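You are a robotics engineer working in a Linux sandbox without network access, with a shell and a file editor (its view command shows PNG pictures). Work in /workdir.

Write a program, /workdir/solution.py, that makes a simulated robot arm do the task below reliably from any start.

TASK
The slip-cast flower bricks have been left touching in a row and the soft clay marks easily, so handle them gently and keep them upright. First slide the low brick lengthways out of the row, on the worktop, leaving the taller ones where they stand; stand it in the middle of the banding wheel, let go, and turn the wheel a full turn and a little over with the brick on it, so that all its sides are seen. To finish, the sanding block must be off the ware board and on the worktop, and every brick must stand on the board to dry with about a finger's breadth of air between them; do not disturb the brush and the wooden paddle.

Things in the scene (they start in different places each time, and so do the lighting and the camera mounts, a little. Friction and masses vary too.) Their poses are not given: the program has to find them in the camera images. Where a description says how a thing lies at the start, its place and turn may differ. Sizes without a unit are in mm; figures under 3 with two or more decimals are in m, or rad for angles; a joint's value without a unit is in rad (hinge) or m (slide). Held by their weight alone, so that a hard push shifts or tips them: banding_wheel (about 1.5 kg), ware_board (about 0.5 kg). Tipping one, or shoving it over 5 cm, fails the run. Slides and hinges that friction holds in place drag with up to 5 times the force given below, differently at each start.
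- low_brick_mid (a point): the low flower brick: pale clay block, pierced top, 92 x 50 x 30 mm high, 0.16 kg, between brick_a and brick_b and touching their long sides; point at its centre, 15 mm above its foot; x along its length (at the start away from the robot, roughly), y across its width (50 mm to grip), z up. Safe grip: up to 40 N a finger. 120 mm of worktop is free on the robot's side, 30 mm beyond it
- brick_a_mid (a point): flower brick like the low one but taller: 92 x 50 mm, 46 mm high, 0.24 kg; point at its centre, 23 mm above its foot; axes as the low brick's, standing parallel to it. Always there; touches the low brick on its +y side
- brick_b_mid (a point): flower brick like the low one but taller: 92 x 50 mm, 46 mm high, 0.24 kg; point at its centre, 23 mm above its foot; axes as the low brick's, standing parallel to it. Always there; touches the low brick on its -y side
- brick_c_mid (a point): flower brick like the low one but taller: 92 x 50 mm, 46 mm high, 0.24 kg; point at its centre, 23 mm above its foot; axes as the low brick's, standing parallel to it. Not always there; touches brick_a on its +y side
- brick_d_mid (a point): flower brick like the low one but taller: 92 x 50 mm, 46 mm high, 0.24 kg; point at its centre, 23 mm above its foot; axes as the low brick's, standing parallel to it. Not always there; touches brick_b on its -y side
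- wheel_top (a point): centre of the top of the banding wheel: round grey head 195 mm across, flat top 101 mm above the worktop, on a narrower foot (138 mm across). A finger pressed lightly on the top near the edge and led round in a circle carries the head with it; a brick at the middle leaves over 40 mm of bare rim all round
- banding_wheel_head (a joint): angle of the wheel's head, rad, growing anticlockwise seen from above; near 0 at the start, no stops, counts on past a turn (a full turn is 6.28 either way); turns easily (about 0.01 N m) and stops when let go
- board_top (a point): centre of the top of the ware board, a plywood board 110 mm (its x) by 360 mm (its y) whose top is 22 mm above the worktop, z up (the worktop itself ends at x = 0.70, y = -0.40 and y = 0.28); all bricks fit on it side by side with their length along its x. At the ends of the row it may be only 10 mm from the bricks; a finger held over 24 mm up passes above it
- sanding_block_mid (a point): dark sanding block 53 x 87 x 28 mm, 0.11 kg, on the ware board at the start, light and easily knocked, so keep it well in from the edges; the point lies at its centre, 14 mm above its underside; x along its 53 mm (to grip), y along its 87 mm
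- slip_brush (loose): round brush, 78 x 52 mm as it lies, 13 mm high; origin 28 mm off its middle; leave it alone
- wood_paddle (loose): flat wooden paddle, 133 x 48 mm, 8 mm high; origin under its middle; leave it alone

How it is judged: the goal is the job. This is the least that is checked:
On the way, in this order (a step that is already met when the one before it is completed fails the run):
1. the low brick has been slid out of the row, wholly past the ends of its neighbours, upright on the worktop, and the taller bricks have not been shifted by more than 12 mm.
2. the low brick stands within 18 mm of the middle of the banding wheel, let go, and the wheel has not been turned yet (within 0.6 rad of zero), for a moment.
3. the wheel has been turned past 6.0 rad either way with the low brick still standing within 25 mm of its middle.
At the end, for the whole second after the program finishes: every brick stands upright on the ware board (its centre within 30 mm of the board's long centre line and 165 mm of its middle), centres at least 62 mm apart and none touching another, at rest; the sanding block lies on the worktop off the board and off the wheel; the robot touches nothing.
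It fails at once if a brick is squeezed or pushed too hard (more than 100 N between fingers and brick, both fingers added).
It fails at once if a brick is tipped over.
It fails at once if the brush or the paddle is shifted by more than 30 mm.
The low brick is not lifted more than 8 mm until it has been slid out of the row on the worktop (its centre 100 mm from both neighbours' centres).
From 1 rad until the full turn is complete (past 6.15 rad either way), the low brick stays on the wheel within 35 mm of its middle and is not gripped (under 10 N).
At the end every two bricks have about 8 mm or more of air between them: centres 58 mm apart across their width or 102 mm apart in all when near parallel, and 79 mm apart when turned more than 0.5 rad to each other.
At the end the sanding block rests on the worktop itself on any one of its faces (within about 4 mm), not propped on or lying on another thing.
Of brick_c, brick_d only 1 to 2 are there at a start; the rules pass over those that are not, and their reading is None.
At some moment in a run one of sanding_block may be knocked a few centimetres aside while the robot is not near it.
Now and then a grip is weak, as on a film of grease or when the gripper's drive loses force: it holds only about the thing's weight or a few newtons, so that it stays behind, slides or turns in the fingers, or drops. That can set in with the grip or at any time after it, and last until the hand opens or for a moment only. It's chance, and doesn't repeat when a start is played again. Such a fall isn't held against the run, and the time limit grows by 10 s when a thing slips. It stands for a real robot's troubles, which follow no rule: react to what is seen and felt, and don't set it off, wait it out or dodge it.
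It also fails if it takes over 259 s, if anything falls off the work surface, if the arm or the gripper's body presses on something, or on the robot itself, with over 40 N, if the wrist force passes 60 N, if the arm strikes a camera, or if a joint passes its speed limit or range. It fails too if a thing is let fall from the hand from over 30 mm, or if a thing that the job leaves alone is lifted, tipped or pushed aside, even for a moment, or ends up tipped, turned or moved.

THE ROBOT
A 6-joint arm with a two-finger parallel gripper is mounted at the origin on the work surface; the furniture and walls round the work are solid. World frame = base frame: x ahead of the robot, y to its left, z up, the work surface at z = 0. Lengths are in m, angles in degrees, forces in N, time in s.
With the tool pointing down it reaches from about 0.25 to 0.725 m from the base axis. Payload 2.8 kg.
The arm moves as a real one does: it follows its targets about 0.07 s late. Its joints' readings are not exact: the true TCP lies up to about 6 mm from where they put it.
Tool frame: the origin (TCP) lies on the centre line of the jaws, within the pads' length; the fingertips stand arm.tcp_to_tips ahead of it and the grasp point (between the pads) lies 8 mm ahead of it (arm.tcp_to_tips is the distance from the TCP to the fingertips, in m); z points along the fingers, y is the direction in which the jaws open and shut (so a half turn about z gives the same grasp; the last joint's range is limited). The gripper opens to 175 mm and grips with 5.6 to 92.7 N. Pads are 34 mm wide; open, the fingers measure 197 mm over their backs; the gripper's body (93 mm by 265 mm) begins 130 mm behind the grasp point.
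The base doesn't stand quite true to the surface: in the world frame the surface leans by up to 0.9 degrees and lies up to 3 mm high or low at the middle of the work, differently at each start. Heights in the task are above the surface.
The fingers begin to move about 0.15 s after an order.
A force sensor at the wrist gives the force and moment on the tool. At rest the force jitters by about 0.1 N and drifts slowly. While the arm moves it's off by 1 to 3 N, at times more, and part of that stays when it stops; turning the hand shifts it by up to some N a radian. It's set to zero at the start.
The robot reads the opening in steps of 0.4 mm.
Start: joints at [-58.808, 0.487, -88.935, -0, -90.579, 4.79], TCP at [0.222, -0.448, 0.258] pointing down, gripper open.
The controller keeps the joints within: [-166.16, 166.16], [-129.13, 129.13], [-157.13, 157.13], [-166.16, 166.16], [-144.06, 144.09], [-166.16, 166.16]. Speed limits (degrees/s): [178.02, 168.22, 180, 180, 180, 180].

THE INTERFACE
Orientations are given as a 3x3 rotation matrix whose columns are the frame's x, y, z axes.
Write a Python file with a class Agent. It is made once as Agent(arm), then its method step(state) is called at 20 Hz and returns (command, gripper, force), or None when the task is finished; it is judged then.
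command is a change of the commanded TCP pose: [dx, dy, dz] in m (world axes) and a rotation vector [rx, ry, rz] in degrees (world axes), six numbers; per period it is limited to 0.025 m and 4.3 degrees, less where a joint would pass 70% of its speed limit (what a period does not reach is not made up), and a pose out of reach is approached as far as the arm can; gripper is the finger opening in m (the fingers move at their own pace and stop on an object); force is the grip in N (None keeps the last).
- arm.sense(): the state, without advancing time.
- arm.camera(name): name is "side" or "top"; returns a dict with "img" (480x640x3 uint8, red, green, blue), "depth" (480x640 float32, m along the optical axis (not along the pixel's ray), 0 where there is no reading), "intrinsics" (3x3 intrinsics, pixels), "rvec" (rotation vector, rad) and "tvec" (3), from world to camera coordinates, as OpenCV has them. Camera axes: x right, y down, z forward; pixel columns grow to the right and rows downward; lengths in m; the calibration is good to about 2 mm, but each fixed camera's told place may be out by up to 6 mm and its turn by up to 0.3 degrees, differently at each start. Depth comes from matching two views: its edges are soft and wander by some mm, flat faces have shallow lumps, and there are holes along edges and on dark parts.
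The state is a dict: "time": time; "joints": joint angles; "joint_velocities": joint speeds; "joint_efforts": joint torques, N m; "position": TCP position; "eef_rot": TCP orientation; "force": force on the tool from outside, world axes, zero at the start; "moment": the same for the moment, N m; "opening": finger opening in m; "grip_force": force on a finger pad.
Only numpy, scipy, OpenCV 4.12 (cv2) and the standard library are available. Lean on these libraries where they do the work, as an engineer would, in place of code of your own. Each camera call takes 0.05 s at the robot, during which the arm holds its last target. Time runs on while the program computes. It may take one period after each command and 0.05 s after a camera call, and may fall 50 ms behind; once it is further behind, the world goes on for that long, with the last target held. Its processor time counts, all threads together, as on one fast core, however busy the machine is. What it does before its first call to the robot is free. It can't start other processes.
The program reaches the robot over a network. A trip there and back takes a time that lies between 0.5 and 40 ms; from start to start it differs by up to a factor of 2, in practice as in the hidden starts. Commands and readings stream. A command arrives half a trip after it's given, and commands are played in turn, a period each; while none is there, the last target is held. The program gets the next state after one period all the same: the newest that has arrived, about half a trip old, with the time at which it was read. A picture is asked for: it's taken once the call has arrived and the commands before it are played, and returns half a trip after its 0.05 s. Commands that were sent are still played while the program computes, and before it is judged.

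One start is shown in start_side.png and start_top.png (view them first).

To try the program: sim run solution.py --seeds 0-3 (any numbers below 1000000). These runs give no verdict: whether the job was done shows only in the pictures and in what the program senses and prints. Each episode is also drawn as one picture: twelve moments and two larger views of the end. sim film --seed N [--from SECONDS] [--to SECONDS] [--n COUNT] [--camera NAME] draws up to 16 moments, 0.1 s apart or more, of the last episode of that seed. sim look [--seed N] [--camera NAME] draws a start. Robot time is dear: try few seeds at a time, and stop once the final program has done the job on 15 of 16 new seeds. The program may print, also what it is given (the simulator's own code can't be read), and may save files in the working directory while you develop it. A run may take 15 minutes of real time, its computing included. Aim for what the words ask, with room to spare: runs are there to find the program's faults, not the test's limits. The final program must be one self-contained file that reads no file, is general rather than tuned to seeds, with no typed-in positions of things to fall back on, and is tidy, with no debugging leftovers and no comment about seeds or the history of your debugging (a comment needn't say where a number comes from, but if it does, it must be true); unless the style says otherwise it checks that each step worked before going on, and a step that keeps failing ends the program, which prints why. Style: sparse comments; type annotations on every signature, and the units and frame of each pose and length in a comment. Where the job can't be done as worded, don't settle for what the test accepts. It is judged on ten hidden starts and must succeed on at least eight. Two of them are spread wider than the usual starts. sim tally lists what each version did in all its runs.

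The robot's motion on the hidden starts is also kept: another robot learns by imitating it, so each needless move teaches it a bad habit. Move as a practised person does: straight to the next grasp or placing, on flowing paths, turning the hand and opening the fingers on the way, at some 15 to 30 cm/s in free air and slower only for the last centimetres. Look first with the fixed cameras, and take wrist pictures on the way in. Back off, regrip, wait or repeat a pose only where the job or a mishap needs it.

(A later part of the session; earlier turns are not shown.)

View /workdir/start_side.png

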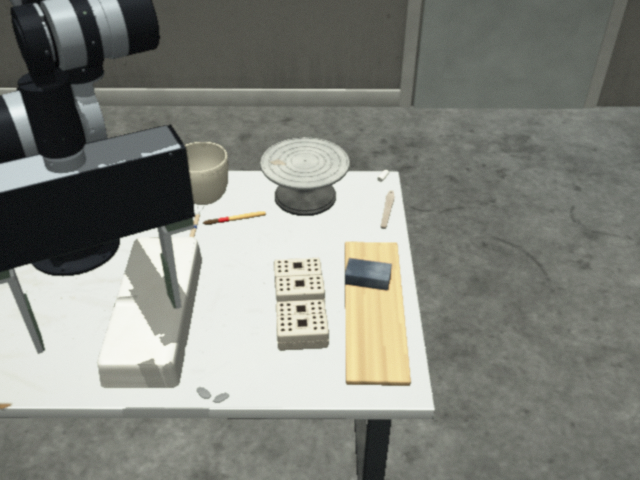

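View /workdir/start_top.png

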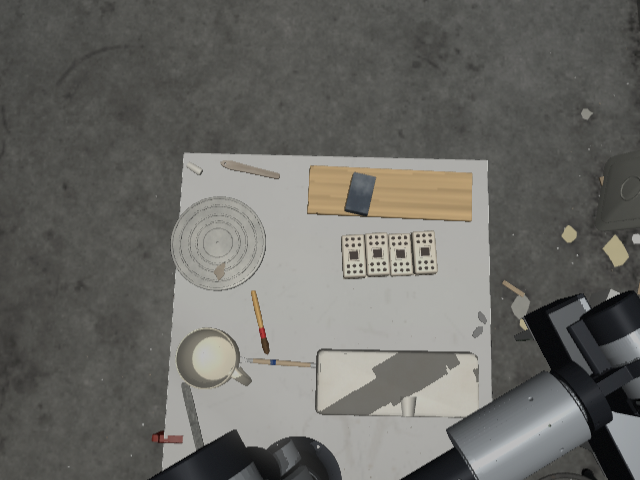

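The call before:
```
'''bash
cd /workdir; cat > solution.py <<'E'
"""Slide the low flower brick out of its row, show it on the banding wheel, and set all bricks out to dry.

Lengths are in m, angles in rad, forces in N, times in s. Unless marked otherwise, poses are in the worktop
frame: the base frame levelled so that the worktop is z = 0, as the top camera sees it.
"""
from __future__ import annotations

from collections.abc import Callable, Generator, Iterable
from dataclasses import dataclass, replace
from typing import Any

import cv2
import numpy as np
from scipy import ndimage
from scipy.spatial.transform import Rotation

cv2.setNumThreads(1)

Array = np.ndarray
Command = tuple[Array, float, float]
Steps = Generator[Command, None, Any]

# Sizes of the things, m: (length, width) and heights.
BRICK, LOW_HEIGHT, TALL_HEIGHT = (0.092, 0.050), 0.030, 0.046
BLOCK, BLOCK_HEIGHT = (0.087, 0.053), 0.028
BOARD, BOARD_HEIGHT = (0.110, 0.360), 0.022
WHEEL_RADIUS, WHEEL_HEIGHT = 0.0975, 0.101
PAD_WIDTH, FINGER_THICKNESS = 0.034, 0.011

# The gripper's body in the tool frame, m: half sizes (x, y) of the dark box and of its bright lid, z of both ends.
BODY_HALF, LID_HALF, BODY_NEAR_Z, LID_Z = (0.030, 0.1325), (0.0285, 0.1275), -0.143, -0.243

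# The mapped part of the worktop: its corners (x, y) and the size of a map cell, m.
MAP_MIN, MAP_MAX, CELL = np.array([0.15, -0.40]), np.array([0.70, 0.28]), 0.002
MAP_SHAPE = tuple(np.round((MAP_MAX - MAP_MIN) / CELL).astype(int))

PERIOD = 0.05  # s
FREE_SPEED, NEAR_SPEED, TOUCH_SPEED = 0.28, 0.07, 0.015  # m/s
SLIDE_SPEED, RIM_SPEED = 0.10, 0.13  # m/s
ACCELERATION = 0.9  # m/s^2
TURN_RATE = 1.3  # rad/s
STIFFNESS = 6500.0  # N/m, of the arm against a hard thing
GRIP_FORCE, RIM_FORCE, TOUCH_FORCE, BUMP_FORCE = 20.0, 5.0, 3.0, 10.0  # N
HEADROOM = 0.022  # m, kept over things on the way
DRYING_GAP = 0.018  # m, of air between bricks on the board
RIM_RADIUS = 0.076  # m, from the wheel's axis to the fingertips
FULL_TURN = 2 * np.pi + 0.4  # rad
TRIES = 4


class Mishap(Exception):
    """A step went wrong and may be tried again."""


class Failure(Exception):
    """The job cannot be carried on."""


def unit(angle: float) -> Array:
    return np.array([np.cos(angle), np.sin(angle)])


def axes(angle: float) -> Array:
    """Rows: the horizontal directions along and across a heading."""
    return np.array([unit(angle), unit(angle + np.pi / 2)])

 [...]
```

View /workdir/a.png

```text
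0 t 0.18 0.47 side shift [ 0.0057 -0.0044  0.    ] board [ 0.6209 -0.1309] -0.03 wheel [0.556  0.1635] jaw 0.4608044942702629
    [ 0.4757 -0.138 ] -0.026 0.03 0.97 | side [-0.2177 -0.0484] 0.004 0.82 grasp 0.009 0.012
    [ 0.4725 -0.2384] -0.024 0.046 0.98 | side [0.2768 0.0001] 0.005 0.95 grasp 0.017 0.012
    [ 0.474  -0.1882] -0.025 0.046 0.98 | side [-0.0001 -0.0104] 0.008 0.96 grasp 0.015 0.012
    [ 0.4767 -0.0878] -0.024 0.046 0.98 | side [-0.381   0.1273] 0.003 0.94 grasp 0.014 0.012
    block Box(xy=array([ 0.6183, -0.131 ]), yaw=np.float64(-0.009388175474747129), size=(0.087, 0.053), height=0.028, top=0.05197114497423172) (array([2.2972, 1.999 ]), np.float64(0.033696885726610004), 0.04754283279180527) 0.016850709915161133
1 t 0.14 0.59 side shift [-0.0063  0.0095  0.    ] board [ 0.6174 -0.1581] -0.016 wheel [0.4845 0.1188] jaw 0.46079293984301495
    [ 0.485  -0.2163] 0.052 0.03 0.97 | side [-0.1677  0.191 ] -0.004 0.91 grasp 0.009 0.012
    [ 0.4807 -0.1157] 0.053 0.046 0.98 | side [ 0.0599 -0.1072] -0.005 0.95 grasp 0.014 0.012
    [ 0.4862 -0.2667] 0.056 0.046 0.98 | side [-0.2294 -0.0005] -0.005 0.95 grasp 0.028 0.012
    [ 0.4817 -0.166 ] 0.051 0.046 0.97 | side [0.0005 0.0033] -0.002 0.94 grasp 0.015 0.012
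    block Box(xy=array([ 0.6165, -0.1539]), yaw=np.float64(-0.010790995578946472), size=(0.087, 0.053), height=0.028, top=0.05081450194120407) (array([ 0.7415, -2.2363]), np.float64(-0.021522203191421063), 0.04861142113804817) 0.025546789169311523
2 t 0.13 0.75 side shift [ 0.0008 -0.0026  0.    ] board [ 0.6409 -0.1522] -0.03 wheel [0.5331 0.1608] jaw 0.46080148660749176
    [ 0.4992 -0.2455] 0.096 0.03 0.91 | side [ 0.0514 -0.259 ] 0.001 0.72 grasp 0.013 0.012
    [ 0.5086 -0.3451] 0.095 0.046 0.98 | side [ 0.3774 -0.0871] 0.004 0.93 grasp 0.014 0.012
    [ 0.49  -0.145] 0.095 0.046 0.97 | side [-0.3307  0.0817] 0.004 0.93 grasp 0.018 0.012
    [ 0.5025 -0.2952] 0.095 0.046 0.97 | side [0.1631 0.094 ] 0.004 0.94 grasp 0.014 0.012
    [ 0.4931 -0.1951] 0.096 0.046 0.97 | side [-0.1584 -0.0797] 0.004 0.92 grasp 0.016 0.012
    block Box(xy=array([ 0.6261, -0.2345]), yaw=np.float64(0.0022845513893068325), size=(0.087, 0.053), height=0.028, top=0.05156823247671127) (array([1.6497, 0.5565]), np.float64(-0.03825253928164485), 0.05064564570784569) 0.015311002731323242
3 t 0.13 0.52 side shift [-0.0029 -0.0049  0.    ] board [ 0.6398 -0.1509] -0.034 wheel [0.5207 0.1143] jaw 0.4608057081723821
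    [ 0.5014 -0.202 ] -0.055 0.03 0.96 | side [-0.1232  0.228 ] -0.007 0.86 grasp 0.011 0.012
    [ 0.4974 -0.2522] -0.057 0.046 0.96 | side [-0.2289  0.1893] -0.001 0.96 grasp 0.014 0.012
    [ 0.5043 -0.1517] -0.053 0.046 0.96 | side [ 0.2292 -0.1897] -0.006 0.95 grasp 0.016 0.012
    [ 0.5086 -0.1014] -0.058 0.046 0.97 | side [ 0.3231 -0.4508] -0.004 0.95 grasp 0.023 0.012
    [ 0.4977 -0.3028] -0.056 0.046 0.97 | side [-0.337   0.4315] -0.002 0.96 grasp 0.015 0.012
    block Box(xy=array([ 0.6299, -0.2572]), yaw=np.float64(-0.3823323276814268), size=(0.087, 0.053), height=0.028, top=0.04911091923713684) (array([ 2.1954, -2.6563]), np.float64(0.06284847119699766), 0.04925382137298584) 0.015549421310424805
4 t 0.13 0.62 side shift [-0.0036  0.0027  0.    ] board [ 0.6298 -0.1464] -0.043 wheel [0.5584 0.1425] jaw 0.4607940021181151
    [ 0.4865 -0.2219] -0.157 0.03 0.98 | side [-0.3208  0.3269] 0.009 0.9 grasp 0.011 0.012
    [ 0.4941 -0.1722] -0.157 0.046 0.98 | side [-0.6874  0.4691] 0.007 0.96 grasp 0.014 0.012
    [ 0.4707 -0.3212] -0.159 0.046 0.98 | side [ 0.2984 -0.0992] 0.007 0.97 grasp 0.014 0.012
    [ 0.4805 -0.2718] -0.157 0.046 0.98 | side [0.     0.0003] 0.006 0.96 grasp 0.016 0.012
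    block Box(xy=array([ 0.6179, -0.1401]), yaw=np.float64(0.21633763009484275), size=(0.087, 0.053), height=0.028, top=0.05105491727590561) (array([-0.7151, -1.5132]), np.float64(-0.07205087454095538), 0.050810180604457855) 0.015503168106079102
5 t 0.12 0.73 side shift [ 0.0015 -0.0009  0.    ] board [ 0.6223 -0.155 ] -0.048 wheel [0.5564 0.1455] jaw 0.4608019435119149
    [ 0.4165 -0.0884] -0.073 0.03 0.98 | side [-0.1733 -0.1474] -0.004 0.77 grasp 0.011 0.012
    [ 0.4097 -0.1881] -0.075 0.046 0.97 | side [ 0.5079 -0.8268] 0.006 0.93 grasp 0.014 0.012
    [0.4242 0.0112] -0.075 0.046 0.97 | side [-0.3848  0.6638] 0.012 0.89 grasp 0.015 0.012
    [ 0.42   -0.0386] -0.074 0.046 0.98 | side [-0.2703  0.454 ] 0.006 0.9 grasp 0.014 0.012
    [ 0.4123 -0.1382] -0.076 0.046 0.97 | side [ 0.2666 -0.4544] 0.005 0.92 grasp 0.014 0.012
    block Box(xy=array([ 0.6079, -0.1049]), yaw=np.float64(-0.09438043166159105), size=(0.087, 0.053), height=0.028, top=0.0512036457657814) (array([ 1.591 , -0.9622]), np.float64(-0.031026359331640663), 0.04878605529665947) 0.014960050582885742
6 t 0.13 0.38 side shift [-0.0042 -0.0065  0.    ] board [ 0.6301 -0.1793] -0.028 wheel [0.499  0.0951] jaw 0.46079631331033105
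    [ 0.4913 -0.1903] -0.082 0.03 0.98 | side [-0.4093  0.4384] -0.011 0.85 grasp 0.01 0.012
    [ 0.4856 -0.2406] -0.083 0.046 0.98 | side [-0.4727  0.4778] -0.005 0.94 grasp 0.014 0.012
    [ 0.4971 -0.1403] -0.082 0.046 0.98 | side [-0.0003 -0.0005] -0.007 0.94 grasp 0.014 0.012
    [ 0.4992 -0.0898] -0.081 0.046 0.98 | side [ 0.362  -0.1296] -0.008 0.93 grasp 0.018 0.012
    block Box(xy=array([ 0.6306, -0.1666]), yaw=np.float64(0.06333257978771467), size=(0.087, 0.053), height=0.028, top=0.052563197910785675) (array([-0.9143, -4.3739]), np.float64(-0.039351325997823094), 0.04990271106362343) 0.02276921272277832
7 t 0.11 0.45 side shift [0.0055 0.0001 0.    ] board [ 0.628  -0.1259] 0.013 wheel [0.4688 0.1397] jaw 0.46079919188367774
    [ 0.4741 -0.1953] -0.086 0.03 0.97 | side [-0.0809  0.0901] -0.007 0.83 grasp 0.012 0.012
    [ 0.4671 -0.2955] -0.09 0.046 0.97 | side [-0.007   0.2082] -0.0 0.96 grasp 0.014 0.012
    [ 0.4827 -0.0952] -0.085 0.046 0.97 | side [ 0.0074 -0.1777] -0.003 0.94 grasp 0.014 0.012
    [ 0.4798 -0.1454] -0.086 0.046 0.97 | side [-0.0137 -0.0438] -0.004 0.94 grasp 0.014 0.012
    [ 0.4701 -0.2454] -0.088 0.046 0.97 | side [0.0599 0.0431] -0.001 0.95 grasp 0.014 0.012
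    block Box(xy=array([ 0.6234, -0.2129]), yaw=np.float64(0.2699680518764791), size=(0.087, 0.053), height=0.028, top=0.049520812928676605) (array([-0.3992, -5.7872]), np.float64(-0.20633963650354858), 0.05005321651697159) 0.018772602081298828
Traceback (most recent call last):
  File "/workdir/off.py", line 12, in <module>
    a=S.Agent(Arm(d));t1=time.time();sc=a.scene=S.Scene(a.top.first);p=a.side.place.copy();a.align_side_camera();t2=time.time()
                                                ~~~~~~~^^^^^^^^^^^^^
  File "/workdir/solution.py", line 372, in __init__
    raise Failure("the sanding block was not found")
solution.Failure: the sanding block was not found
```

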